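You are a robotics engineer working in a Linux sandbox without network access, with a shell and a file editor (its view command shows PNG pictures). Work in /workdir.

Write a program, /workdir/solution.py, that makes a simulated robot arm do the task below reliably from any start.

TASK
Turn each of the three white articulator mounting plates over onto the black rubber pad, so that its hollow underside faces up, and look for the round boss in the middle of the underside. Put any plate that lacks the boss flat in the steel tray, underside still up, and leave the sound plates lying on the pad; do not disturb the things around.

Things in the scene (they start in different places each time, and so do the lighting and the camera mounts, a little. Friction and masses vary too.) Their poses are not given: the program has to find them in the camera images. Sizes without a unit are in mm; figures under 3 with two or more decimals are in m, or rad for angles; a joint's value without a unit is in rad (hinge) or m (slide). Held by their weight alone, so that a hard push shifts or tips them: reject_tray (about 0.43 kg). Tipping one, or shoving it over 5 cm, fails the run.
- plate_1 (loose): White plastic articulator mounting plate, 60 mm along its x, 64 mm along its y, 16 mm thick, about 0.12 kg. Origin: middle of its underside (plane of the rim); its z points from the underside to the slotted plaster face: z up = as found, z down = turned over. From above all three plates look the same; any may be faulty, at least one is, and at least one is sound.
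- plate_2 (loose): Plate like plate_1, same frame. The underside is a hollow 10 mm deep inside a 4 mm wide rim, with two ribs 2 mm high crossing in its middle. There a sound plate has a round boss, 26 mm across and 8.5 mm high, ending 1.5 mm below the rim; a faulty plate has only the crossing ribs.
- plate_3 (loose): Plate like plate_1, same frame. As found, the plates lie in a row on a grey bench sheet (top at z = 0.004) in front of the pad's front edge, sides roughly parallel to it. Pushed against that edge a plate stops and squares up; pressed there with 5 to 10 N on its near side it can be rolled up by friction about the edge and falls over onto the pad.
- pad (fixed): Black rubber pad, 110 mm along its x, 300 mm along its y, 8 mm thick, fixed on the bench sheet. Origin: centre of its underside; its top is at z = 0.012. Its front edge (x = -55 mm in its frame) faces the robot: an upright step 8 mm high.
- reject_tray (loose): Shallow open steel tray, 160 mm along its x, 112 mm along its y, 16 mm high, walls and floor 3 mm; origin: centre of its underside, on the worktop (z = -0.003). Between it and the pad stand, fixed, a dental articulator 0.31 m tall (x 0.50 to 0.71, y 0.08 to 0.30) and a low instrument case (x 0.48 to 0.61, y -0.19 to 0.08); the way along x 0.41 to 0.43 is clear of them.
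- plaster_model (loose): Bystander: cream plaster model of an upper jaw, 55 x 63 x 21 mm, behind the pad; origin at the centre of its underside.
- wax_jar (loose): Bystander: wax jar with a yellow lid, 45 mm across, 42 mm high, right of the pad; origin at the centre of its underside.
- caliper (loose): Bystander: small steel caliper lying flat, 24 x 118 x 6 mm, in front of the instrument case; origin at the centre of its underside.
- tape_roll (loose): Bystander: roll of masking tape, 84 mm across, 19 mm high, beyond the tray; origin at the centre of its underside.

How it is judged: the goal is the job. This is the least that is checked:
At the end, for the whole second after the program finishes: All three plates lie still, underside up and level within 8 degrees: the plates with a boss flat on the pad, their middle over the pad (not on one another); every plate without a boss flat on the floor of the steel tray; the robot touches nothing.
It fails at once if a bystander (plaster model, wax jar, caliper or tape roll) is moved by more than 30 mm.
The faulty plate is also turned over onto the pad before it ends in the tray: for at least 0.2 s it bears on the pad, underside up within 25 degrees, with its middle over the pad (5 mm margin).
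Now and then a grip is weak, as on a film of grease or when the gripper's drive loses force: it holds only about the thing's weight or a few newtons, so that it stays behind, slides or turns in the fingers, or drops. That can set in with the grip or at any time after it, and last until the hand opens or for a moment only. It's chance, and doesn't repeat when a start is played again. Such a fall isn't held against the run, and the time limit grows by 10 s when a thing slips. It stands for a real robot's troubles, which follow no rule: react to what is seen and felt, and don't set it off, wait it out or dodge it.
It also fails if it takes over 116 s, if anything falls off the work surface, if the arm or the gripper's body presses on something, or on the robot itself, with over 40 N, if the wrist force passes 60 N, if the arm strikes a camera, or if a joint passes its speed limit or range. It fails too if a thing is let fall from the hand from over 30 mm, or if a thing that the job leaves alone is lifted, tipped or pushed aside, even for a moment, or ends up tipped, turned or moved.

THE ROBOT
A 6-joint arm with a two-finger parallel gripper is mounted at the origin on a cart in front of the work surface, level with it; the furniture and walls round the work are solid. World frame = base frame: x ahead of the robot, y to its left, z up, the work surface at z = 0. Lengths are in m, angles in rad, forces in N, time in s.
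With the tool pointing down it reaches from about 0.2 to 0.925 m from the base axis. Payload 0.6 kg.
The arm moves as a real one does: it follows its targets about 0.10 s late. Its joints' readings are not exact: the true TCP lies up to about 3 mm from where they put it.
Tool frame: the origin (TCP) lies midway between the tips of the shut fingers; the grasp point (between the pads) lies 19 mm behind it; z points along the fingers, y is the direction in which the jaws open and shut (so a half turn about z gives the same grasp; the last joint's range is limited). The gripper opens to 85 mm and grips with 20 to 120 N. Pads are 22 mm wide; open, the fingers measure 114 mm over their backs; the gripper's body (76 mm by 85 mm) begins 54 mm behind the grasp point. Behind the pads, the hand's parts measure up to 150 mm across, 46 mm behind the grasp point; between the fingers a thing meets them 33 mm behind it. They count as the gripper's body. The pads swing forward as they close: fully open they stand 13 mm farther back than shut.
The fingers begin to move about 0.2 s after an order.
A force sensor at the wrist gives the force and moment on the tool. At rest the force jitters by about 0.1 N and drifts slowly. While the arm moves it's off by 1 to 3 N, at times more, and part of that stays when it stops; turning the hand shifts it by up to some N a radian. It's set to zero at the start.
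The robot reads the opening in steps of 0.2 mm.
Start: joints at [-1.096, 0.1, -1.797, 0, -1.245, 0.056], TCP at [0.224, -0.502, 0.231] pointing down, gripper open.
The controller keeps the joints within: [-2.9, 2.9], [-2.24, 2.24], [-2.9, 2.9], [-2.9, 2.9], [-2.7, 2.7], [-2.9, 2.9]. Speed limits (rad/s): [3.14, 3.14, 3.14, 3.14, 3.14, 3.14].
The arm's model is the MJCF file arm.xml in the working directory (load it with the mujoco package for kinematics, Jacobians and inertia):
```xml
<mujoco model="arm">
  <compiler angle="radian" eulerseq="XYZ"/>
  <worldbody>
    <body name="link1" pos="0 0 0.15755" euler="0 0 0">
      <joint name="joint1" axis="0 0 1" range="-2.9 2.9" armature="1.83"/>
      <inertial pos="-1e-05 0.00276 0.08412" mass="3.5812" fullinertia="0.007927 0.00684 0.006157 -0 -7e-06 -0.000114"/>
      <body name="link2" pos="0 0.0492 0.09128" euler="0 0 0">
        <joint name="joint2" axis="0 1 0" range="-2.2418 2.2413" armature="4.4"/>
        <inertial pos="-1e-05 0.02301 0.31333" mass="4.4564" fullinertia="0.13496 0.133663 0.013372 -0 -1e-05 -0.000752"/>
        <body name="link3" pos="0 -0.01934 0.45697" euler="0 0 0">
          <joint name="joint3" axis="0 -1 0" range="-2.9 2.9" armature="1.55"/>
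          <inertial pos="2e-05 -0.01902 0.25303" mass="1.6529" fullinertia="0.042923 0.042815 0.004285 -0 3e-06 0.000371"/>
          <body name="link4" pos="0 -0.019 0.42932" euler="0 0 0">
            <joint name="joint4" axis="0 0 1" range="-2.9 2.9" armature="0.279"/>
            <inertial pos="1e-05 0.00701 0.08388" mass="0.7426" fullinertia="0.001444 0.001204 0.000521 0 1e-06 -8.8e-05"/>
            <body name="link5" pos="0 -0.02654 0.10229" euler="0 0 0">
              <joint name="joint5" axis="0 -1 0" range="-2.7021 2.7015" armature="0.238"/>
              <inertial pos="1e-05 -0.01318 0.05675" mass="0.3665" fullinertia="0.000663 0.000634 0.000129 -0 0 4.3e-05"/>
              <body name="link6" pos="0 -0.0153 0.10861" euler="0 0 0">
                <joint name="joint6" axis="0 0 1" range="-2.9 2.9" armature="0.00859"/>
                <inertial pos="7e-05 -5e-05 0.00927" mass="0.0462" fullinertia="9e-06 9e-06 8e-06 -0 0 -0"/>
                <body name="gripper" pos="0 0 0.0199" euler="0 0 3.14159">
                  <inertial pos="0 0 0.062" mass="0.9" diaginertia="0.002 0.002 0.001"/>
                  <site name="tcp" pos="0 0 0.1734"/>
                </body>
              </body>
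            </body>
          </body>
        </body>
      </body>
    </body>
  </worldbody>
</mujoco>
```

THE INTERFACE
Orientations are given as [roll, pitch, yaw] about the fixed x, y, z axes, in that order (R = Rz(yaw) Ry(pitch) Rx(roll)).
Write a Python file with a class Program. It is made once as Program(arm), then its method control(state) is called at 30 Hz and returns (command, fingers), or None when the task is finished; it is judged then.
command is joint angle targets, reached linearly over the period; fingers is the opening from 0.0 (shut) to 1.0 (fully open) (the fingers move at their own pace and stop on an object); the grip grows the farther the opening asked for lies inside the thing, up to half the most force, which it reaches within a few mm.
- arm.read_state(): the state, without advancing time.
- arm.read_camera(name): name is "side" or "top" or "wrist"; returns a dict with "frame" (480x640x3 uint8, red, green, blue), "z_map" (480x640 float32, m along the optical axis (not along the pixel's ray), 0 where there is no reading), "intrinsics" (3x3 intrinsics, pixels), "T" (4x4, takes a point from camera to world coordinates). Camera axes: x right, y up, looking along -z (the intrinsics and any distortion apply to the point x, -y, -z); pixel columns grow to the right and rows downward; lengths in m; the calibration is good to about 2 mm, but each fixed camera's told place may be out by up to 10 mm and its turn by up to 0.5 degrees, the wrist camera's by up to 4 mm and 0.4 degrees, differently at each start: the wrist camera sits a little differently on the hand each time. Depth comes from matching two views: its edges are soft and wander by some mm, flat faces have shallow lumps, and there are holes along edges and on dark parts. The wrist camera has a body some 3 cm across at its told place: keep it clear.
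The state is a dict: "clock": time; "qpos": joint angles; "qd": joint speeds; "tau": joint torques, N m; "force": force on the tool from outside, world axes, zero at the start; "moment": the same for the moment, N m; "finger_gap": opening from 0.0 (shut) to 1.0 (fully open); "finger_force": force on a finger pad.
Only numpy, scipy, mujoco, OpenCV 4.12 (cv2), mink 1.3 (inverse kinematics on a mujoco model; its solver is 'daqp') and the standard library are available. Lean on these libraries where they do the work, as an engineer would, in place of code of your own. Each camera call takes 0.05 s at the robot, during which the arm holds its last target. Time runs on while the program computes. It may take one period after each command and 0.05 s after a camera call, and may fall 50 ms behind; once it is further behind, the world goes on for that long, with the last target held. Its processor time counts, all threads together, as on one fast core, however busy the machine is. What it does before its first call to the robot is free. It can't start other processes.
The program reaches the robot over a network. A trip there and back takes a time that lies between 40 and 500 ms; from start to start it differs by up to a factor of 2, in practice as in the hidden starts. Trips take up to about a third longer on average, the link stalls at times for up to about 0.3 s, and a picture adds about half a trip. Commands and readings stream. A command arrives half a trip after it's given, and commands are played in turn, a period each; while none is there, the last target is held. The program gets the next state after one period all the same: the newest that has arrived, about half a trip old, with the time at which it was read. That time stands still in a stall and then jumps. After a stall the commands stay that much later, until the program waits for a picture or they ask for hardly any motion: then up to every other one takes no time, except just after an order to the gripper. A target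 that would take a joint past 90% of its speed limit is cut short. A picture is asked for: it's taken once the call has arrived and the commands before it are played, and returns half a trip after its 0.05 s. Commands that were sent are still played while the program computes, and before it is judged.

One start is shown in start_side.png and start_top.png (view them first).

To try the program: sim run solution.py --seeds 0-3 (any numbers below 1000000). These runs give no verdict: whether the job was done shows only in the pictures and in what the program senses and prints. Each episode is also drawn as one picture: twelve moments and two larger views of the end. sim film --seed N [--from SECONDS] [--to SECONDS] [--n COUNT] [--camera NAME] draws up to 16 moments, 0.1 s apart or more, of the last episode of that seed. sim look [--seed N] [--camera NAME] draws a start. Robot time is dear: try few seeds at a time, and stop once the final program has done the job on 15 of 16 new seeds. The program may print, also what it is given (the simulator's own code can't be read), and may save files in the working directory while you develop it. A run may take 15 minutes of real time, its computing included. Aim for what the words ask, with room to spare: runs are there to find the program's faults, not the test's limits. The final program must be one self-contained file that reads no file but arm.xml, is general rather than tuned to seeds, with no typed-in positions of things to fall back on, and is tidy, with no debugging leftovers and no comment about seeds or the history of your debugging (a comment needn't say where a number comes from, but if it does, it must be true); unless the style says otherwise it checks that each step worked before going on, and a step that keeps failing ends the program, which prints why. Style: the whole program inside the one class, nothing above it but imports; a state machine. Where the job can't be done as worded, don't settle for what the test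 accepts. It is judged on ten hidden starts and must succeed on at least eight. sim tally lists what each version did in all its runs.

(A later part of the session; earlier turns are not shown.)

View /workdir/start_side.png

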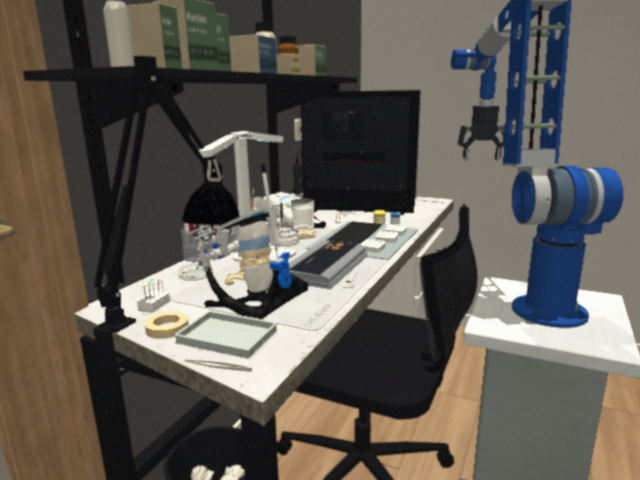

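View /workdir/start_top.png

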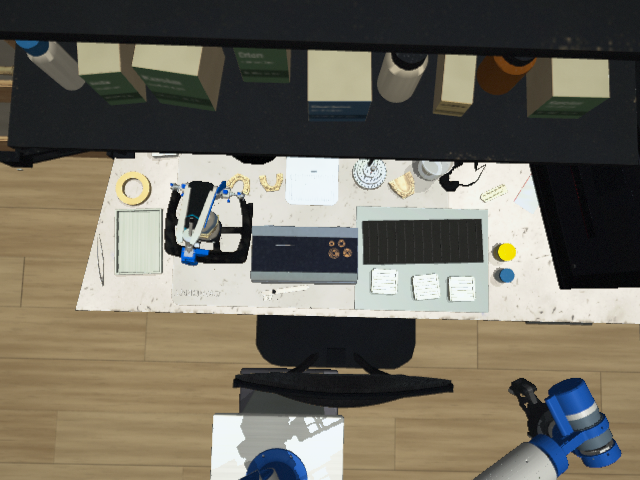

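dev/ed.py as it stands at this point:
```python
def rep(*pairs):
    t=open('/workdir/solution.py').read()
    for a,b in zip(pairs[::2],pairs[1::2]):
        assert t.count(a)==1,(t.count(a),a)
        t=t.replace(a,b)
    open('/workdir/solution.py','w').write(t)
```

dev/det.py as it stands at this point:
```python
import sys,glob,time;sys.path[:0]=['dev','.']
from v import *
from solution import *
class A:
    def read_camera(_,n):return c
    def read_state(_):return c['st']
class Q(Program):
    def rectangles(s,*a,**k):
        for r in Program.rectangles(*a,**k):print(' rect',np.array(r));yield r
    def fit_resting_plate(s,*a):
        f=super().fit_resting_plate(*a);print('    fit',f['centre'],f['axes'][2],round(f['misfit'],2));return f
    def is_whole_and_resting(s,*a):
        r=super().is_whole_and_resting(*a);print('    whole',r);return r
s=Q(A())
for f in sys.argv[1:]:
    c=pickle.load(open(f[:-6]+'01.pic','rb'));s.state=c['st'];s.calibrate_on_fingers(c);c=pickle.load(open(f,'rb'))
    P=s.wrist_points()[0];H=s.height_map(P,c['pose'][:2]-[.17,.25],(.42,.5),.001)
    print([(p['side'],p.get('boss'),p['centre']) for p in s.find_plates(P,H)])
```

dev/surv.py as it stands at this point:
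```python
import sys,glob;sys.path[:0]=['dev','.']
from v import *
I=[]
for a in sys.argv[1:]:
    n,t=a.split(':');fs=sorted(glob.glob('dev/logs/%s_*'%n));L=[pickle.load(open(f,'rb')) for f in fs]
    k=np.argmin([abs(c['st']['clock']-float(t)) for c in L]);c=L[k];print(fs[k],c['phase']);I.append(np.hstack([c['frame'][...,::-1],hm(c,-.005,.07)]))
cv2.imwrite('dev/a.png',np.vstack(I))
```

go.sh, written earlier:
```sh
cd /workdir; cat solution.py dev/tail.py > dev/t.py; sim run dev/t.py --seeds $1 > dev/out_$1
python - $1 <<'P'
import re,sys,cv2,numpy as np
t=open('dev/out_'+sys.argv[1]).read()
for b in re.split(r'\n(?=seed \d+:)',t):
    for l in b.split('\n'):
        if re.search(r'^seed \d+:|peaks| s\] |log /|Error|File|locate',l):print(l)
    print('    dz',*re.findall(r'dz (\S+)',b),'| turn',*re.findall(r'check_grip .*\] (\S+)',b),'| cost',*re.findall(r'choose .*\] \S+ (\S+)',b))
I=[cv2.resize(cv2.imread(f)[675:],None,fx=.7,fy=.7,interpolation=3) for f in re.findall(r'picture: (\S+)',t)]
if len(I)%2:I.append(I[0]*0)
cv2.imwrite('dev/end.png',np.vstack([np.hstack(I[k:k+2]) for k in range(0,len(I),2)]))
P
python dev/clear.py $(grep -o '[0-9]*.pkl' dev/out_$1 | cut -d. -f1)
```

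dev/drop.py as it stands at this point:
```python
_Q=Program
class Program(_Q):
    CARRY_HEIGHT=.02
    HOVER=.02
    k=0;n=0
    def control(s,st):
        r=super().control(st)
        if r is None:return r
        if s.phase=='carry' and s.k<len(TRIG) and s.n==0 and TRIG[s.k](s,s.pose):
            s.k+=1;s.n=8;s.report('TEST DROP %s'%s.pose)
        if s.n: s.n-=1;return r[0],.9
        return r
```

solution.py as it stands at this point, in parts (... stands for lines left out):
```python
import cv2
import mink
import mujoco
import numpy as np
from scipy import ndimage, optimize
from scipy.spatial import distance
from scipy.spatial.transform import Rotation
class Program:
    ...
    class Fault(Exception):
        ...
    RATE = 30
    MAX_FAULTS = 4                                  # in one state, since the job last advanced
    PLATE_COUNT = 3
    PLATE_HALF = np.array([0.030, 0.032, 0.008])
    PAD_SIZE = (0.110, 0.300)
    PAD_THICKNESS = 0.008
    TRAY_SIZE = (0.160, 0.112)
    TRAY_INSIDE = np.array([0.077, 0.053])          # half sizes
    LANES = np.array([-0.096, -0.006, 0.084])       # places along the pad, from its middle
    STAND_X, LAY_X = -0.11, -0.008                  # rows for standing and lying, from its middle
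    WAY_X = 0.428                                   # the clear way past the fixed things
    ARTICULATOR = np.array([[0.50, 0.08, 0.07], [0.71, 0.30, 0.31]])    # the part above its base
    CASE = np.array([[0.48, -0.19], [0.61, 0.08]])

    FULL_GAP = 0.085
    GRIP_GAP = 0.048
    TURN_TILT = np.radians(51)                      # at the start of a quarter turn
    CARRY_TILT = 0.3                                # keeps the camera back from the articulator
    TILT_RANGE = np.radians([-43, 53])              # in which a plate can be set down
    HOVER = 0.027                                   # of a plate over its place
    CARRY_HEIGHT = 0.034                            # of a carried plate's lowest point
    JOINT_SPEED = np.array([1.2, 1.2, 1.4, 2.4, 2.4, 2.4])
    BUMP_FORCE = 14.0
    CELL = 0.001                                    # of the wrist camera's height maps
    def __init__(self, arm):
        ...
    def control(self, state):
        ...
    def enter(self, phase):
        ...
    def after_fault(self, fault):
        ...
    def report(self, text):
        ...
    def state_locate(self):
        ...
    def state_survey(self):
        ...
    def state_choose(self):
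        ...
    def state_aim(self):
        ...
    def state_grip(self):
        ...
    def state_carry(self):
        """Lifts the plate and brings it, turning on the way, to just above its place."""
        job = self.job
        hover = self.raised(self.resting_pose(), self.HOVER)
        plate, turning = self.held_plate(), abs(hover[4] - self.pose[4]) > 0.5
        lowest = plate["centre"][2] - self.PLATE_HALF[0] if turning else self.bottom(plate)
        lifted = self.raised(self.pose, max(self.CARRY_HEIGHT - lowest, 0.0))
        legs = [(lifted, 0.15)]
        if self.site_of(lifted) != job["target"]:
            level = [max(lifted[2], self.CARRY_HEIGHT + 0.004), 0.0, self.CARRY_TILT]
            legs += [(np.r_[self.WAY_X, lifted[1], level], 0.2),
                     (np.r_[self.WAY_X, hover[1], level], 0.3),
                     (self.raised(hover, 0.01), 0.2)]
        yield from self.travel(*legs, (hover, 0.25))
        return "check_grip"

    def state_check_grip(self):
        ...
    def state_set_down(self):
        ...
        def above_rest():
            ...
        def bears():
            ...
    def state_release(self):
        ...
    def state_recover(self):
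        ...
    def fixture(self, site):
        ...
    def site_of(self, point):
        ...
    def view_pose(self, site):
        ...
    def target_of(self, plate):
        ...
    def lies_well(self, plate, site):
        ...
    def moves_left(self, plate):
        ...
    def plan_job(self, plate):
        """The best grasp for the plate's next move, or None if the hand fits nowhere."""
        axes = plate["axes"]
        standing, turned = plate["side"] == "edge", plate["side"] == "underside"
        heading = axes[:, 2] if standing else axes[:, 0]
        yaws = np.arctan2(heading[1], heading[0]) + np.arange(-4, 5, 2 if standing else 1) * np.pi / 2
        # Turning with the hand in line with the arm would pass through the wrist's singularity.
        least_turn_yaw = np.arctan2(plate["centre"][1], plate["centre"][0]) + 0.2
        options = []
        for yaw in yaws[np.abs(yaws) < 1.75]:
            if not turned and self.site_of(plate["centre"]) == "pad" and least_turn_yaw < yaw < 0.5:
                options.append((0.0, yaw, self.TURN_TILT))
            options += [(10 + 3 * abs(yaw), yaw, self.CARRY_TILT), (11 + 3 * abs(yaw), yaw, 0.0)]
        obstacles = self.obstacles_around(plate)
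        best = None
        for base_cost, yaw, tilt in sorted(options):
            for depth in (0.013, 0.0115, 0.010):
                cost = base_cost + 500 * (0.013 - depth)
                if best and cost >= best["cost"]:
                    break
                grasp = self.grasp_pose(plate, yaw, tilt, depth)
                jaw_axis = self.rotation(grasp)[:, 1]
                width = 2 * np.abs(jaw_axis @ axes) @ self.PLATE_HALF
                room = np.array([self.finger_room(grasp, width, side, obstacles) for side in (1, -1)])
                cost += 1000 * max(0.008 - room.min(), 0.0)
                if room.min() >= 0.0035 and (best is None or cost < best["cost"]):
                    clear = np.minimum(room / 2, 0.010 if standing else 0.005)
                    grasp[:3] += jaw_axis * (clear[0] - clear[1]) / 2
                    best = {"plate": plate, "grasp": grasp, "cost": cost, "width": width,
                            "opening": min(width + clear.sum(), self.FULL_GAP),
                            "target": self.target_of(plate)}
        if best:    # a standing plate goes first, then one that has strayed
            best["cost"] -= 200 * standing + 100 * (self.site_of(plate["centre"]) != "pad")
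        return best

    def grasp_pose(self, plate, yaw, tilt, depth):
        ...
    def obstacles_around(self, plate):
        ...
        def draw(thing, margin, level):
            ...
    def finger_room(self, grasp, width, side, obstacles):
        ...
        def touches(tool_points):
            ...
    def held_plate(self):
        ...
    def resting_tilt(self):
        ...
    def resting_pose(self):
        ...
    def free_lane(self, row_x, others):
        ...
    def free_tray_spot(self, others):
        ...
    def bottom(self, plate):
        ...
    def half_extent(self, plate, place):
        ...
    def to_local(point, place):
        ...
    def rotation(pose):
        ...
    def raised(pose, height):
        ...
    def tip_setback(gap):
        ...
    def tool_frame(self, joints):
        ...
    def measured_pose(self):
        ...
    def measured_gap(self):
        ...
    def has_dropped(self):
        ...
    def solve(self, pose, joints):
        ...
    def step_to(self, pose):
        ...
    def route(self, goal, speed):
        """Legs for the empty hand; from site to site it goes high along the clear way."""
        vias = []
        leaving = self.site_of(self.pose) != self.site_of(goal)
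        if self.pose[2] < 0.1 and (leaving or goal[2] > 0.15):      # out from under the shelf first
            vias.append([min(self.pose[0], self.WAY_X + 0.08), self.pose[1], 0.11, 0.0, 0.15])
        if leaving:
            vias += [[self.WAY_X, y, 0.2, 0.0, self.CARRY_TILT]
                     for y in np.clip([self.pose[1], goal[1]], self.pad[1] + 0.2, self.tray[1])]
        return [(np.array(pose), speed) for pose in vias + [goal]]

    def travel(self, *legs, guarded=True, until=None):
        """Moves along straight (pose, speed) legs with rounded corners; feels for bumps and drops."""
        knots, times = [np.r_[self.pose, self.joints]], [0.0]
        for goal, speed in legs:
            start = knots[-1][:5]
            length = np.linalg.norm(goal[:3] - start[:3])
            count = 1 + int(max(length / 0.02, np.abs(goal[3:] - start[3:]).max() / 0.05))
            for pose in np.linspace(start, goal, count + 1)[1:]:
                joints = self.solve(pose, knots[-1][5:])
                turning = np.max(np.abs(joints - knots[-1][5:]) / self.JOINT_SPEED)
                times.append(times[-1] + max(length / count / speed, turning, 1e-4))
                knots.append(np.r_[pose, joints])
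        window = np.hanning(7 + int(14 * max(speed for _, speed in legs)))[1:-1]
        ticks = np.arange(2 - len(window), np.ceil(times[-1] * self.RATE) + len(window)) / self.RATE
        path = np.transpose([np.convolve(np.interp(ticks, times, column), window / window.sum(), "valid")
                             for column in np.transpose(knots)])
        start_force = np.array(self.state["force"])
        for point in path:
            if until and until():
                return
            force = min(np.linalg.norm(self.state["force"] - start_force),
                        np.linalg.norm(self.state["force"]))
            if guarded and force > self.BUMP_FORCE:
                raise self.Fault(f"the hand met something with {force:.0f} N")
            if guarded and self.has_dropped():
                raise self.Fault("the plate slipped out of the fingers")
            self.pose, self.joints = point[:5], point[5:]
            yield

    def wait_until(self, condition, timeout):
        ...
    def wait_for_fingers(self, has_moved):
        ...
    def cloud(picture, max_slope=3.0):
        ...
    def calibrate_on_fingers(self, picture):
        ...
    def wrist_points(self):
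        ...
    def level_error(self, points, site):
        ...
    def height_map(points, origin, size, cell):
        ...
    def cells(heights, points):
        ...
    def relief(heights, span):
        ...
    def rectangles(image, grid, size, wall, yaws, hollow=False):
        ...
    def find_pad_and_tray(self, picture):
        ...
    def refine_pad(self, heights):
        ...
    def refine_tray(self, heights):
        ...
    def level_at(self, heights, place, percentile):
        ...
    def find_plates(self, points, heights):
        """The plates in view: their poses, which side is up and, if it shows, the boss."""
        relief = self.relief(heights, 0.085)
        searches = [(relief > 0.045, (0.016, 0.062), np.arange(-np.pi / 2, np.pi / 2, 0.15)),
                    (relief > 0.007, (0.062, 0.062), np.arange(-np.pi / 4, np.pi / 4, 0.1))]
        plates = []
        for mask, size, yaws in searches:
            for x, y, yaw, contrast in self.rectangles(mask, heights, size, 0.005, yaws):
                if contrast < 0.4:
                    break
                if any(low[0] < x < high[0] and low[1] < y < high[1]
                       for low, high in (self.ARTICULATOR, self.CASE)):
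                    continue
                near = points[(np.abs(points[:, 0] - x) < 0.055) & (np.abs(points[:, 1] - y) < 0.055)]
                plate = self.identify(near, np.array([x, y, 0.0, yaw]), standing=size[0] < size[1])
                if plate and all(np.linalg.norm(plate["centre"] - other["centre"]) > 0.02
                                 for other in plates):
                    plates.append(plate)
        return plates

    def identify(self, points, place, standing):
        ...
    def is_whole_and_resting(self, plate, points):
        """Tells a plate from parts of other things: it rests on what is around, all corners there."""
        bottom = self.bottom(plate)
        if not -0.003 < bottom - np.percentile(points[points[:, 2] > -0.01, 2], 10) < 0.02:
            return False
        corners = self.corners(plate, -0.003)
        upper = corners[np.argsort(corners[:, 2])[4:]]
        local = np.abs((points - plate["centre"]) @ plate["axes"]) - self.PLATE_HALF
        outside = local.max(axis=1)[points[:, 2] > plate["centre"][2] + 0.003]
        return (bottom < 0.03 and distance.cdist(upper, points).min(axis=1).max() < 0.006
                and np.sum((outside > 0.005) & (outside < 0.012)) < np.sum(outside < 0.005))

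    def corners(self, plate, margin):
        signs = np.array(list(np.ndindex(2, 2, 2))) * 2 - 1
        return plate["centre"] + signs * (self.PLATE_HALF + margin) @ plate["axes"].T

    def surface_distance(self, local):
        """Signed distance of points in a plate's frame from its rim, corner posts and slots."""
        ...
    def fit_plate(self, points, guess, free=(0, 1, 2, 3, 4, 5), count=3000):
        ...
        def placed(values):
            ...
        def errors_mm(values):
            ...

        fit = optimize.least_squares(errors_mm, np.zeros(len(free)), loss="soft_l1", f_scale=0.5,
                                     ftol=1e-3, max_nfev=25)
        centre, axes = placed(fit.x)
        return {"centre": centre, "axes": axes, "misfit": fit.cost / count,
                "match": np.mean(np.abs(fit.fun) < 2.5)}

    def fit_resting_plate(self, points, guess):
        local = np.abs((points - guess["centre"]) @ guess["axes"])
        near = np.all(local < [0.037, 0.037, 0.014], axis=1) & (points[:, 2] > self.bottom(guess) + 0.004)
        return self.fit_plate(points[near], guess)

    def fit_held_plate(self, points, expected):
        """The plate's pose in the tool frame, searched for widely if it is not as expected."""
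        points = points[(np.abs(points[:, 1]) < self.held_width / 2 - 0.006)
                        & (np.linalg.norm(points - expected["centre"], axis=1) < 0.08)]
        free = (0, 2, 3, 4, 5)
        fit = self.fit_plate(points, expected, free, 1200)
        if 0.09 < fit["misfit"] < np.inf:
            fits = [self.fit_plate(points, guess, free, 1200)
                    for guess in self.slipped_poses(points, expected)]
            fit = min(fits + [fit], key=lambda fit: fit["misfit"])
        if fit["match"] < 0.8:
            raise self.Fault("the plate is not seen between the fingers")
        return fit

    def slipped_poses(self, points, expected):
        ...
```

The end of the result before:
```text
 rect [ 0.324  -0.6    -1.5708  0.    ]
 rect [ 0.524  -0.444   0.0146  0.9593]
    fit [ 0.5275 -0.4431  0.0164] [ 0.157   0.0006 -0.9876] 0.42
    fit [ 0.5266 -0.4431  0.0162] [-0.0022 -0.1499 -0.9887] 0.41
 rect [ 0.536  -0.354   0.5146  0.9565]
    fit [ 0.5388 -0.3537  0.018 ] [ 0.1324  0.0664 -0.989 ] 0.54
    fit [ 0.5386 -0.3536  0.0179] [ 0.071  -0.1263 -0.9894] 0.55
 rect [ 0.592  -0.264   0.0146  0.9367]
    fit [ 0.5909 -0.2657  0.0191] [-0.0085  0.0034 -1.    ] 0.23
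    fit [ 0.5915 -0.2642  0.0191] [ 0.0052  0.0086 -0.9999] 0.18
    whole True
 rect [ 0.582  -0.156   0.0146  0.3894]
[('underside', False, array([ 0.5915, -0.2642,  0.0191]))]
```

```bash
cd /workdir; PYTHONPATH=dev python - <<'E'
from ed import rep
t=open('solution.py').read()
def sec(a,b): return t[t.index(a):t.index(b)]
rep(sec('    def fit_resting_plate','    def fit_held_plate'),'''    def fit_resting_plate(self, points, plate):
        """Refines a plate's pose; a second, tighter pass sheds things that touch it."""
        for margin in (0.006, 0.0015):
            local = (points - plate["centre"]) @ plate["axes"]
            up = np.abs(plate["axes"][2]).argmax()
            over_base = local[:, up] * np.sign(plate["axes"][2, up]) + self.PLATE_HALF[up]
            near = np.all(np.abs(local) < self.PLATE_HALF + margin, axis=1) & (over_base > 0.004)
            plate = self.fit_plate(points[near], plate)
            if plate["misfit"] < 0.22:
                break
        return plate

''','2], 10) < 0.02:','2], 10) < 0.028:','bottom < 0.03 and','bottom < 0.032 and',
'''        yield from self.travel(*legs, (hover, 0.25))''','''        elif turning:       # stay high until the plate has swung clear of its neighbours
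            late = lifted + 0.7 * (hover - lifted)
            legs.append((self.raised(late, max(lifted[2] + 0.004 - late[2], 0.0)), 0.25))
        yield from self.travel(*legs, (hover, 0.25))''')
E
python dev/det.py dev/keep/4748359_16.pic
cat > dev/drop.py <<'E'
_Q=Program
class Program(_Q):
    k=0;n=0;dj=None
    def state_carry(s):
        low=s.k<len(TRIG) and TRIG[s.k][0](s)
        s.CARRY_HEIGHT,s.HOVER=(.02,.02) if low else (_Q.CARRY_HEIGHT,_Q.HOVER)
        s.low=low
        return super().state_carry()
    def control(s,st):
        r=super().control(st)
        if r is None:return r
        if s.phase=='carry' and s.low and s.job is not s.dj and TRIG[s.k][1](s.pose):
            s.k+=1;s.n=10;s.dj=s.job;s.report('TEST DROP %s'%s.pose)
        if s.n: s.n-=1;return r[0],.9
        return r
face=lambda s:s.job['plate']['side']=='face'
edge=lambda s:s.job['plate']['side']=='edge'
tray=lambda s:s.job['target']=='tray'
E
cat dev/tail0.py dev/drop.py - > dev/tail.py <<'E'
TRIG=[(face,lambda p:p[4]<-0.3), (edge,lambda p:p[4]<0.5), (tray,lambda p:p[1]>-.1)]
E
rm dev/logs/4748359* dev/logs/4680004*; bash dev/go.sh 20; grep -A4 'survey F' dev/out_20 | grep -E 'survey|nz' | cut -c1-90;  cp dev/end.png dev/a.png
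cat dev/tail0.py dev/drop.py - > dev/tail.py <<'E'
TRIG=[(face,lambda p:p[4]<0.3), (tray,lambda p:p[1]>.27)]
E
bash dev/go.sh 22; grep -A4 'survey F' dev/out_22 | grep -E 'survey|nz'| cut -c1-90; cp dev/tail0.py dev/tail.py
```

```text
 rect [ 0.324  -0.6    -1.5708  0.    ]
 rect [ 0.524  -0.444   0.0146  0.9593]
    fit [ 0.5247 -0.4431  0.0161] [ 0.1643  0.002  -0.9864] 0.2
    fit [ 0.5258 -0.4436  0.0163] [ 0.0019 -0.1612 -0.9869] 0.21
    whole True
 rect [ 0.536  -0.354   0.5146  0.9565]
    fit [ 0.5361 -0.3535  0.0178] [ 0.1448  0.0818 -0.9861] 0.19
    fit [ 0.5373 -0.3531  0.018 ] [ 0.0825 -0.1472 -0.9857] 0.21
    whole False
 rect [ 0.592  -0.264   0.0146  0.9367]
    fit [ 0.591  -0.266   0.0192] [-0.0065  0.0069 -1.    ] 0.21
    fit [ 0.5915 -0.2641  0.0191] [ 0.0044  0.0087 -1.    ] 0.18
    whole True
 rect [ 0.582  -0.156   0.0146  0.3894]
[('underside', True, array([ 0.5247, -0.4431,  0.0161])), ('underside', False, array([ 0.5915, -0.2641,  0.0191]))]
seed 20: ran (75.85 s, 2.89 s of it while the program computed)
  peaks (forces smoothed over 0.04 s; joint_speed as a share of its limit): {'wrist_N': 14.53, 'joint_speed': 0.76}
    0.0 locate F0 [ 0.6  -0.36  0.   -0.  ] [ 0.524  0.352  0.    -0.   ] [ 0.0782 -0.0037 -0.1403]
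    [ 11.0 s] TEST DROP [ 0.4939 -0.2587  0.0492 -0.0205 -0.3519]
    [ 17.4 s] TEST DROP [ 0.5193 -0.2669  0.041   0.4064  0.4834]
    [ 18.6 s] 'check_grip' failed: the plate has turned in the fingers and needs another place
    [ 67.9 s] TEST DROP [ 0.428  -0.0944  0.024   0.      0.3   ]
    [ 68.8 s] 'carry' failed: the plate slipped out of the fingers
      File "/workdir/dev/t.py", line 896, in control
      File "/workdir/dev/t.py", line 80, in control
      File "/workdir/dev/t.py", line 124, in state_survey
      File "/workdir/dev/t.py", line 747, in find_plates
      File "/workdir/dev/t.py", line 776, in identify
      File "/workdir/dev/t.py", line 790, in is_whole_and_resting
    IndexError: index -1 is out of bounds for axis 0 with size 0
    log /workdir/dev/logs/4748359.pkl
    dz 4.7 -0.1 0.1 -0.0 0.3 0.3 | turn -6.4 62.8 -0.1 0.1 -0.2 0.3 -0.1 | cost 0.0 -200.0 0.0 -200.0 0.75 -200.0 11.5 10.01
4748359 wrist 43 l5 50 fore 77 body 19((0.48, -0.18, 0.03), 10) cam 35
    3.4 survey F6 (array([ 0.6 , -0.36,  0.  , -0.  ]), array([ 0.532 ,  0.358 , -0.0013, 
    6.1 survey F8 (array([ 0.599 , -0.35  ,  0.0112, -0.    ]), array([ 0.532 ,  0.358 , -
          face None [ 0.5006 -0.2523  0.011 ] yaw -5.2 nz 1.000 m 1.00 0.13
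          face None [ 0.4957 -0.3479  0.0111] yaw -5.1 nz 1.000 m 0.99 0.14
          face None [ 0.4986 -0.443   0.0112] yaw 1.6 nz 1.000 m 1.00 0.14
    21.6 survey F10 (array([ 0.599 , -0.35  ,  0.0112, -0.    ]), array([ 0.532 ,  0.358 ,
          face None [ 0.496  -0.3485  0.0111] yaw -4.0 nz 1.000 m 1.00 0.14
          face None [ 0.4993 -0.4411  0.0111] yaw 2.5 nz 1.000 m 1.00 0.13
    39.0 survey F7 (array([ 0.599 , -0.35  ,  0.0112, -0.    ]), array([ 0.532 ,  0.358 , 
          underside True [ 0.5908 -0.3556  0.0192] yaw -88.5 nz -1.000 m 0.99 0.18
          underside False [ 0.5373 -0.2628  0.018 ] yaw 28.4 nz -0.986 m 0.99 0.20
          face None [ 0.4989 -0.4423  0.0112] yaw 2.0 nz 1.000 m 1.00 0.13
    55.3 survey F8 (array([ 0.599 , -0.35  ,  0.0112, -0.    ]), array([ 0.532 ,  0.358 , 
          underside True [ 0.5911 -0.4461  0.0191] yaw -88.8 nz -1.000 m 0.99 0.17
          underside False [ 0.5357 -0.2631  0.0177] yaw 28.7 nz -0.987 m 0.99 0.19
          underside True [ 0.5905 -0.3549  0.0192] yaw -90.9 nz -1.000 m 0.99 0.19
    63.2 survey F6 (array([ 0.599 , -0.35  ,  0.0112, -0.    ]), array([ 0.532 ,  0.358 , 
          underside True [ 0.5918 -0.4463  0.0191] yaw -89.5 nz -1.000 m 1.00 0.16
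          underside True [ 0.5912 -0.3562  0.0192] yaw -88.7 nz -1.000 m 0.99 0.19
          underside False [ 0.5909 -0.2653  0.0191] yaw -0.3 nz -1.000 m 0.99 0.18
    72.3 survey F7 (array([ 0.599 , -0.35  ,  0.0112, -0.    ]), array([ 0.532 ,  0.358 , 
          underside True [ 0.5918 -0.4461  0.0191] yaw -89.0 nz -1.000 m 1.00 0.17
          underside True [ 0.5911 -0.3565  0.0191] yaw -89.6 nz -1.000 m 1.00 0.18
seed 22: ran (108.04 s, 4.88 s of it while the program computed)
  peaks (forces smoothed over 0.04 s; joint_speed as a share of its limit): {'wrist_N': 12.57, 'joint_speed': 0.76}
    0.0 locate F0 [ 0.584 -0.352  0.    -0.   ] [ 0.52  0.36  0.   -0.05] [ 0.0797 -0.004  -0.1431]
    [ 10.2 s] TEST DROP [ 0.4867 -0.4479  0.0518  0.0847  0.2997]
    [ 11.2 s] 'check_grip' failed: the plate is not seen between the fingers
    [ 80.3 s] TEST DROP [0.428  0.2794 0.024  0.     0.3   ]
    [ 81.2 s] 'carry' failed: the plate slipped out of the fingers
    [ 86.5 s] 'choose' failed: 2 plates found, not 3
    [ 93.6 s] 'choose' failed: 2 plates found, not 3
    [100.3 s] 'choose' failed: 2 plates found, not 3
    [106.6 s] giving up, 'choose' keeps failing: 2 plates found, not 3
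    log /workdir/dev/logs/4680004.pkl
    dz -0.8 -0.7 -0.1 -0.6 -0.5 -0.8 -0.4 | turn 0.0 0.1 0.2 -0.0 -0.0 -0.1 0.1 0.1 | cost 0.0 0.0 -200.0 14.25 0.0 -200.0 0.0 -200.0 10.1
4680004 wrist 37 l5 29((0.25, -0.38, 0.13), 60) fore 72 body 17((0.55, -0.53, 0.04), 44) cam 21((0.57, -0.13, 0.04), 30)
    3.3 survey F3 (array([ 0.584, -0.352,  0.   , -0.   ]), array([ 0.52  ,  0.358 , -0.00
    6.1 survey F4 (array([ 0.587 , -0.35  ,  0.0121,  0.03  ]), array([ 0.52  ,  0.358 , -
          face None [ 0.48   -0.4505  0.0117] yaw 7.2 nz 1.000 m 0.99 0.14
          face None [ 0.4751 -0.2505  0.0108] yaw -7.1 nz 1.000 m 1.00 0.14
          face None [ 0.4676 -0.3515  0.0111] yaw 6.5 nz 1.000 m 0.99 0.14
    14.1 survey F3 (array([ 0.587 , -0.35  ,  0.0121,  0.03  ]), array([ 0.52  ,  0.358 , 
          face None [ 0.4748 -0.251   0.0108] yaw -7.4 nz 1.000 m 1.00 0.13
          face None [ 0.458  -0.4386  0.0116] yaw 9.8 nz 1.000 m 1.00 0.13
          face None [ 0.468  -0.3518  0.0112] yaw 7.5 nz 1.000 m 0.99 0.14
    31.6 survey F4 (array([ 0.587 , -0.35  ,  0.0121,  0.03  ]), array([ 0.52  ,  0.358 , 
          face None [ 0.458  -0.4381  0.0116] yaw 8.9 nz 1.000 m 1.00 0.14
          underside True [ 0.5777 -0.2653  0.0197] yaw -88.2 nz -1.000 m 0.99 0.20
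          face None [ 0.4679 -0.3517  0.0111] yaw 7.0 nz 1.000 m 0.99 0.14
    40.0 survey F5 (array([ 0.587 , -0.35  ,  0.0121,  0.03  ]), array([ 0.52  ,  0.358 , 
          underside True [ 0.578  -0.2657  0.0196] yaw -87.9 nz -1.000 m 0.99 0.21
          face None [ 0.5834 -0.4468  0.0202] yaw 92.1 nz 1.000 m 1.00 0.13
          face None [ 0.4682 -0.3518  0.0111] yaw 7.4 nz 1.000 m 0.99 0.14
    56.9 survey F5 (array([ 0.587 , -0.35  ,  0.0121,  0.03  ]), array([ 0.52  ,  0.358 , 
          underside False [ 0.5839 -0.447   0.0204] yaw 2.4 nz -1.000 m 0.99 0.19
          face None [ 0.4681 -0.3527  0.0112] yaw 7.5 nz 1.000 m 0.99 0.16
          underside True [ 0.578  -0.2657  0.0196] yaw -89.8 nz -1.000 m 0.99 0.21
    73.7 survey F4 (array([ 0.587 , -0.35  ,  0.0121,  0.03  ]), array([ 0.52  ,  0.358 , 
          underside True [ 0.5776 -0.2665  0.0196] yaw -89.4 nz -1.000 m 0.99 0.21
          underside True [ 0.5805 -0.3562  0.0201] yaw -89.0 nz -1.000 m 0.99 0.18
          underside False [ 0.5839 -0.4471  0.0204] yaw 2.0 nz -1.000 m 1.00 0.18
    83.8 survey F5 (array([ 0.587 , -0.35  ,  0.0121,  0.03  ]), array([ 0.52  ,  0.358 , 
    86.3 survey F5 (array([ 0.587 , -0.35  ,  0.0121,  0.03  ]), array([ 0.52  ,  0.358 , 
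          underside True [ 0.5774 -0.2655  0.0196] yaw -88.9 nz -1.000 m 1.00 0.20
          underside True [ 0.58   -0.3558  0.0201] yaw -89.4 nz -1.000 m 0.99 0.19
    89.0 survey F4 (array([ 0.587 , -0.35  ,  0.0121,  0.03  ]), array([ 0.52  ,  0.358 , 
    91.5 survey F5 (array([ 0.587 , -0.35  ,  0.0121,  0.03  ]), array([ 0.52  ,  0.358 , 
          underside True [ 0.5812 -0.3562  0.0201] yaw -87.9 nz -1.000 m 0.99 0.20
          underside True [ 0.5779 -0.2652  0.0196] yaw -88.3 nz -1.000 m 0.99 0.20
    93.4 survey F6 (array([ 0.587 , -0.35  ,  0.0121,  0.03  ]), array([ 0.52  ,  0.358 , 
    95.4 survey F4 (array([ 0.587 , -0.35  ,  0.0121,  0.03  ]), array([ 0.52  ,  0.358 , 
    98.0 survey F3 (array([ 0.587 , -0.35  ,  0.0121,  0.03  ]), array([ 0.52  ,  0.358 , 
          underside True [ 0.5775 -0.2658  0.0196] yaw -88.3 nz -1.000 m 0.99 0.19
          underside True [ 0.5809 -0.3552  0.0201] yaw -89.6 nz -1.000 m 0.99 0.20
    100.1 survey F5 (array([ 0.587 , -0.35  ,  0.0121,  0.03  ]), array([ 0.52  ,  0.358 ,
    102.1 survey F5 (array([ 0.587 , -0.35  ,  0.0121,  0.03  ]), array([ 0.52  ,  0.358 ,
    104.6 survey F5 (array([ 0.587 , -0.35  ,  0.0121,  0.03  ]), array([ 0.52  ,  0.358 ,
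          underside True [ 0.5812 -0.3564  0.0201] yaw -87.4 nz -1.000 m 0.99 0.20
          underside True [ 0.5779 -0.2648  0.0196] yaw -88.4 nz -1.000 m 0.99 0.20
    106.4 survey F5 (array([ 0.587 , -0.35  ,  0.0121,  0.03  ]), array([ 0.52  ,  0.358 ,
```

```bash
cd /workdir; F=$(python dev/surv.py 4748359:21.5 4748359:75 4680004:83.7 | cut -d' ' -f1); echo $F; rm dev/keep/*; cp $F dev/logs/{4748359,4680004}_01.pic dev/keep; for f in $F; do python dev/det.py $f 2>&1 | grep -v '^  [F ] *[~a-z_].*[(^]' | head -30; done
```

View /workdir/dev/a.png

```text
dev/logs/4748359_08.pic dev/logs/4748359_24.pic dev/logs/4680004_26.pic
 rect [ 0.324  -0.6    -1.5708  0.    ]
 rect [ 0.536  -0.262   0.5146  0.9344]
    fit [ 0.5367 -0.263   0.0179] [ 0.1453  0.0789 -0.9862] 0.2
    fit [ 0.537  -0.2622  0.018 ] [ 0.0806 -0.1489 -0.9856] 0.22
    whole False
 rect [ 0.496  -0.348  -0.0854  0.9083]
    fit [ 0.4958 -0.349   0.0111] [-0.0052  0.0009  1.    ] 0.13
    fit [ 0.492  -0.3478  0.0109] [0.0017 0.0027 1.    ] 0.3
    whole True
 rect [ 0.498  -0.442   0.0146  0.8994]
    fit [ 0.4992 -0.4421  0.0111] [-0.0005  0.0042  1.    ] 0.13
    fit [ 0.4959 -0.4409  0.0109] [ 0.0054 -0.0002  1.    ] 0.3
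    whole True
 rect [ 0.582  -0.154   0.0146  0.4266]
 rect [ 0.578  -0.556   0.0146  0.3502]
[('face', None, array([ 0.4958, -0.349 ,  0.0111])), ('face', None, array([ 0.4992, -0.4421,  0.0111]))]
 rect [ 0.536   0.185  -0.2208  0.8068]
 rect [0.582  0.191  0.0792 0.6376]
 rect [ 0.54    0.215  -0.0708  0.3572]
 rect [ 0.414  -0.045   0.0146  0.6845]
    fit [ 0.4158 -0.0438  0.0071] [ 0.1434  0.0017 -0.9897] 0.18
    fit [ 0.4169 -0.0444  0.0073] [ 0.0046 -0.1468 -0.9892] 0.2
    whole False
 rect [ 0.334  -0.025  -0.2854  0.4656]
    fit [ 0.3295 -0.0238 -0.2642] [0.0017 0.0002 1.    ] 0.29
    fit [ 0.3282 -0.0227 -0.2642] [ 0.002 -0.006  1.   ] 0.29
    whole False
 rect [ 0.292   0.065  -0.2854  0.4544]
    fit [ 0.2934  0.0581 -0.2655] [ 0.0092 -0.05    0.9987] 0.35
    fit [ 0.2952  0.0592 -0.2642] [-0.0152  0.031   0.9994] 0.36
 rect [ 0.552   0.193  -0.1854  0.4481]
 rect [ 0.596   0.181  -0.3854  0.4049]
 rect [ 0.322  -0.067   0.2146  0.4039]
    fit [ 0.3183 -0.0664 -0.2646] [0.0081 0.0148 0.9999] 0.27
    fit [ 0.3186 -0.0671 -0.2646] [ 0.0136 -0.0121  0.9998] 0.28
Traceback (most recent call last):
  File "/workdir/dev/det.py", line 18, in <module>
  File "/workdir/solution.py", line 747, in find_plates
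  File "/workdir/solution.py", line 776, in identify
  File "/workdir/dev/det.py", line 13, in is_whole_and_resting
  File "/workdir/solution.py", line 790, in is_whole_and_resting
[]
```

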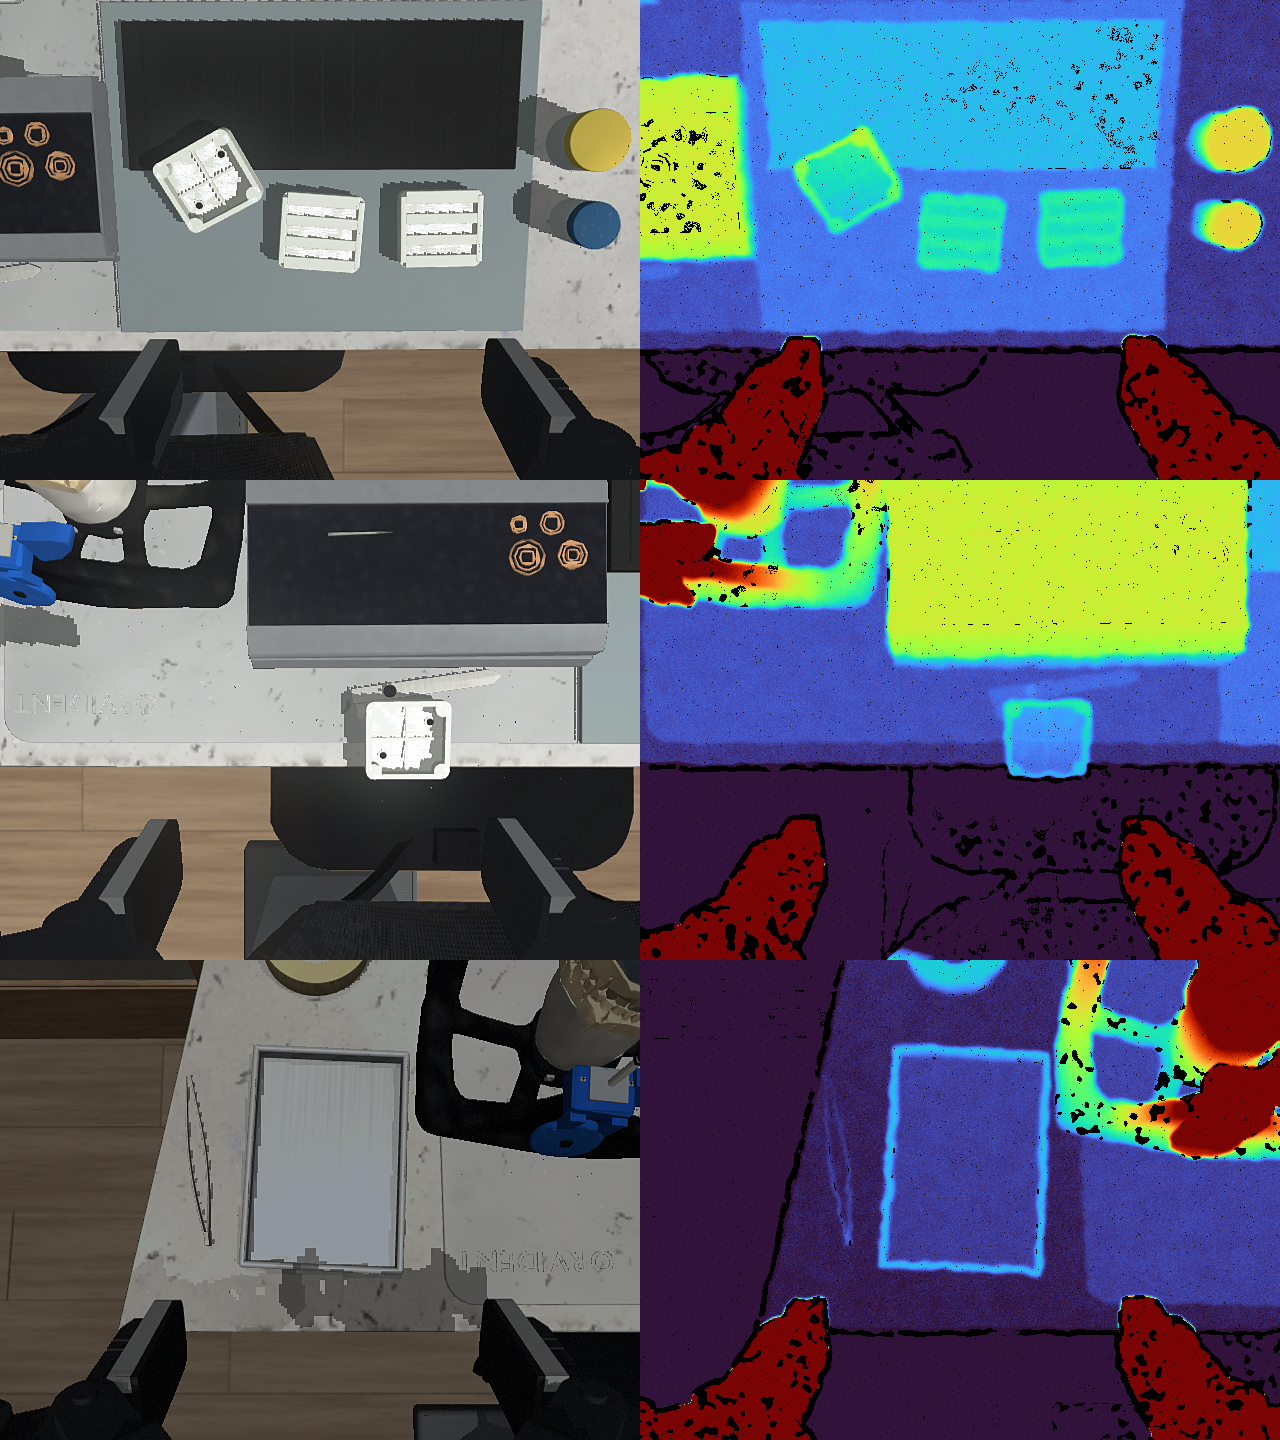

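```bash
cd /workdir; sim film --seed 22 --from 80.7 --to 82.9 --n 12 --camera side; sim film --help >/dev/null
```

View /workdir/pics/part_0_22.png

View /workdir/dev/end.png

```text
picture: /workdir/pics/part_1_22.png
```

```text
The path /workdir/pics/part_0_22.png does not exist. Please provide a valid path.
```

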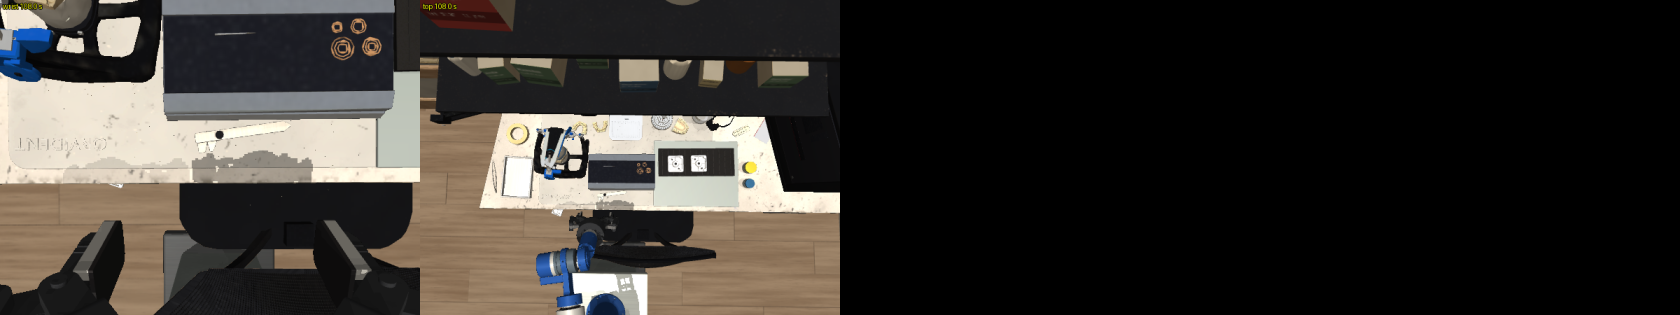

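```bash
cd /workdir; PYTHONPATH=dev python - <<'E'
from ed import rep
t=open('solution.py').read()
def sec(a,b): return t[t.index(a):t.index(b)]
rep(sec('            level = [max(lifted[2]','        elif turning:'),'''            legs += self.carrying_route(lifted, hover) + [(self.raised(hover, 0.01), 0.2)]
''','''    def travel(self''','''    def carrying_route(self, start, goal):
        """Legs for a held plate, low and as far from the bench's edge as the fixed things allow."""
        bend = self.CASE[1, 1] + np.array([0.045, 0.09])
        ys = [start[1], *(y for y in bend if (y - start[1]) * (y - goal[1]) < 0), goal[1]]
        ys.sort(key=lambda y: abs(y - start[1]))
        xs = np.interp(ys, bend, [self.CASE[0, 0], self.ARTICULATOR[0, 0]]) - 0.038
        tilts = np.interp(ys, bend, [self.CARRY_TILT, self.STEEP_TILT])
        z = max(start[2], self.CARRY_HEIGHT + 0.004)
        return [(np.array([x, y, z, 0.0, tilt]), 0.17 if y == start[1] else 0.27)
                for x, y, tilt in zip(xs, ys, tilts)]

    def travel(self''',
'''    CARRY_TILT = 0.3                                # keeps the camera''','''    CARRY_TILT, STEEP_TILT = 0.3, 0.52              # keep the camera''',
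'''            options += [(10 + 3 * abs(yaw), yaw, self.CARRY_TILT), (11 + 3 * abs(yaw), yaw, 0.0)]
''','''            options += [(cost + 3 * abs(yaw), yaw, tilt)
                        for cost, tilt in ((10, self.CARRY_TILT), (11, 0.0), (18, self.STEEP_TILT))]
''','''            vias.append([min(self.pose[0], self.WAY_X + 0.08), self.pose[1], 0.11, 0.0, 0.15])
''','''            x = min(self.pose[0], self.WAY_X + 0.08 * (self.site_of(self.pose) == "pad"))
            vias.append([x, self.pose[1], 0.11, 0.0, self.view_pose(self.site_of(self.pose))[4]])
''',sec('        bottom = self.bottom(plate)\n','    def corners('),'''        bottom = self.bottom(plate)
        if not -0.006 < bottom - np.percentile(points[:, 2], 10) < 0.028 or bottom > 0.032:
            return False
        up = plate["axes"][2] * (np.abs(plate["axes"][2]) == np.abs(plate["axes"][2]).max())
        corners = self.corners(plate, -0.005 * (up == 0))
        upper = corners[(corners - plate["centre"]) @ plate["axes"] @ up > 0]
        local = np.abs((points - plate["centre"]) @ plate["axes"]) - self.PLATE_HALF
        outside = local.max(axis=1)[points[:, 2] > plate["centre"][2] + 0.003]
        return (distance.cdist(upper, points).min(axis=1).max() < 0.005
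                and np.sum((outside > 0.005) & (outside < 0.012)) < np.sum(outside < 0.005))

''','''        relief = self.relief(heights, 0.085)
''','''        points = points[points[:, 2] > -0.01]
        relief = self.relief(heights, 0.085) * ndimage.maximum_filter(heights["seen"], 7)
''')
E
python dev/det.py dev/keep/*_{08,24,26}.pic | grep -e whole -e '^\['
cat dev/tail0.py dev/drop.py - > dev/tail.py <<'E'
TRIG=[(tray,lambda p:p[1]>-.1),(tray,lambda p:p[1]>.16),(tray,lambda p:p[1]>.27)]
E
rm dev/logs/*; bash dev/go.sh 21-22; grep -A4 'survey F' dev/out_21-22 | grep -E 'nz' | grep False| cut -c1-90; cp dev/tail0.py dev/tail.py
```

View /workdir/dev/end.png

```text
    whole True
    whole True
    whole True
[('underside', False, array([ 0.5367, -0.263 ,  0.0179])), ('face', None, array([ 0.4958, -0.349 ,  0.0111])), ('face', None, array([ 0.4992, -0.4421,  0.0111]))]
    whole True
[('underside', False, array([ 0.4159, -0.0442,  0.0071]))]
    whole False
    whole False
[]
seed 21: ran (98.0 s, 3.41 s of it while the program computed)
  peaks (forces smoothed over 0.04 s; joint_speed as a share of its limit): {'wrist_N': 13.26, 'joint_speed': 0.76}
    0.0 locate F0 [ 0.604 -0.332  0.    -0.05 ] [ 0.508  0.372  0.    -0.   ] [ 0.077  -0.0034 -0.1409]
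    [ 71.1 s] TEST DROP [ 0.442  -0.0994  0.024   0.      0.3   ]
    [ 72.0 s] 'carry' failed: the plate slipped out of the fingers
    [ 81.4 s] TEST DROP [0.4576 0.1602 0.024  0.     0.4718]
    [ 82.4 s] 'carry' failed: the plate slipped out of the fingers
    [ 90.9 s] TEST DROP [0.462  0.2752 0.024  0.     0.52  ]
    [ 91.8 s] 'carry' failed: the plate slipped out of the fingers
    [ 96.5 s] done: 2 sound on the pad, 1 without a boss in the tray
    log /workdir/dev/logs/4671652.pkl
    dz -0.6 -0.7 -0.6 -0.5 -0.1 -0.8 -0.7 | turn -0.0 -0.6 -0.0 -0.1 -0.0 -0.0 -0.2 | cost 0.0 -200.0 0.0 -200.0 14.68 0.0 -200.0 10.2 -89.99 -81.98
seed 22: ran (91.01 s, 2.73 s of it while the program computed)
  peaks (forces smoothed over 0.04 s; joint_speed as a share of its limit): {'wrist_N': 12.06, 'joint_speed': 0.76}
    0.0 locate F0 [ 0.584 -0.352  0.    -0.   ] [ 0.52  0.36  0.   -0.05] [ 0.0797 -0.0039 -0.1429]
    [ 61.2 s] 'carry' failed: the plate slipped out of the fingers
    [ 69.1 s] TEST DROP [ 0.442 -0.093  0.024  0.     0.3  ]
    [ 70.0 s] 'carry' failed: the plate slipped out of the fingers
    [ 79.5 s] TEST DROP [0.4587 0.1631 0.024  0.     0.4842]
    [ 80.5 s] 'carry' failed: the plate slipped out of the fingers
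    [ 88.6 s] TEST DROP [0.462  0.274  0.0247 0.     0.52  ]
    [ 89.5 s] giving up, 'carry' keeps failing: the plate slipped out of the fingers
    log /workdir/dev/logs/4680004.pkl
    dz -0.7 -0.3 -0.7 -0.4 -0.7 -0.4 | turn -0.1 0.1 0.1 -0.1 0.1 0.3 | cost 0.0 -200.0 0.0 -200.0 0.0 -200.0 10.13 11.66 -90.0 -81.21
4671652 wrist 44 l5 47 fore 81 body 12((0.55, -0.18, 0.04), 51) cam 24((0.6, -0.13, 0.03), 64)
4680004 wrist 37 l5 29((0.25, -0.38, 0.13), 26) fore 99 body 23((0.58, -0.18, 0.03), 56) cam 21((0.57, -0.13, 0.04), 56)
          underside False [ 0.5944 -0.2647  0.0194] yaw -3.9 nz -1.000 m 0.99 0.19
          underside False [ 0.4344 -0.0516  0.0095] yaw 0.2 nz -0.997 m 1.00 0.19
          underside False [0.4597 0.1875 0.0066] yaw 0.3 nz -1.000 m 0.99 0.20
          underside False [0.457  0.3518 0.0077] yaw -0.4 nz -1.000 m 0.99 0.20
          underside False [ 0.5841 -0.4467  0.0202] yaw -89.5 nz -1.000 m 0.99 0.19
          underside False [ 0.5839 -0.4469  0.0203] yaw -88.5 nz -1.000 m 0.99 0.18
          underside False [ 0.5845 -0.4467  0.0203] yaw -87.4 nz -1.000 m 0.99 0.19
          underside False [ 0.5679 -0.4461  0.0201] yaw -87.0 nz -1.000 m 0.99 0.20
          underside False [ 0.4364 -0.0463  0.0088] yaw -90.0 nz -0.997 m 0.99 0.19
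          underside False [0.4572 0.1924 0.0066] yaw -90.7 nz -1.000 m 0.99 0.18
```

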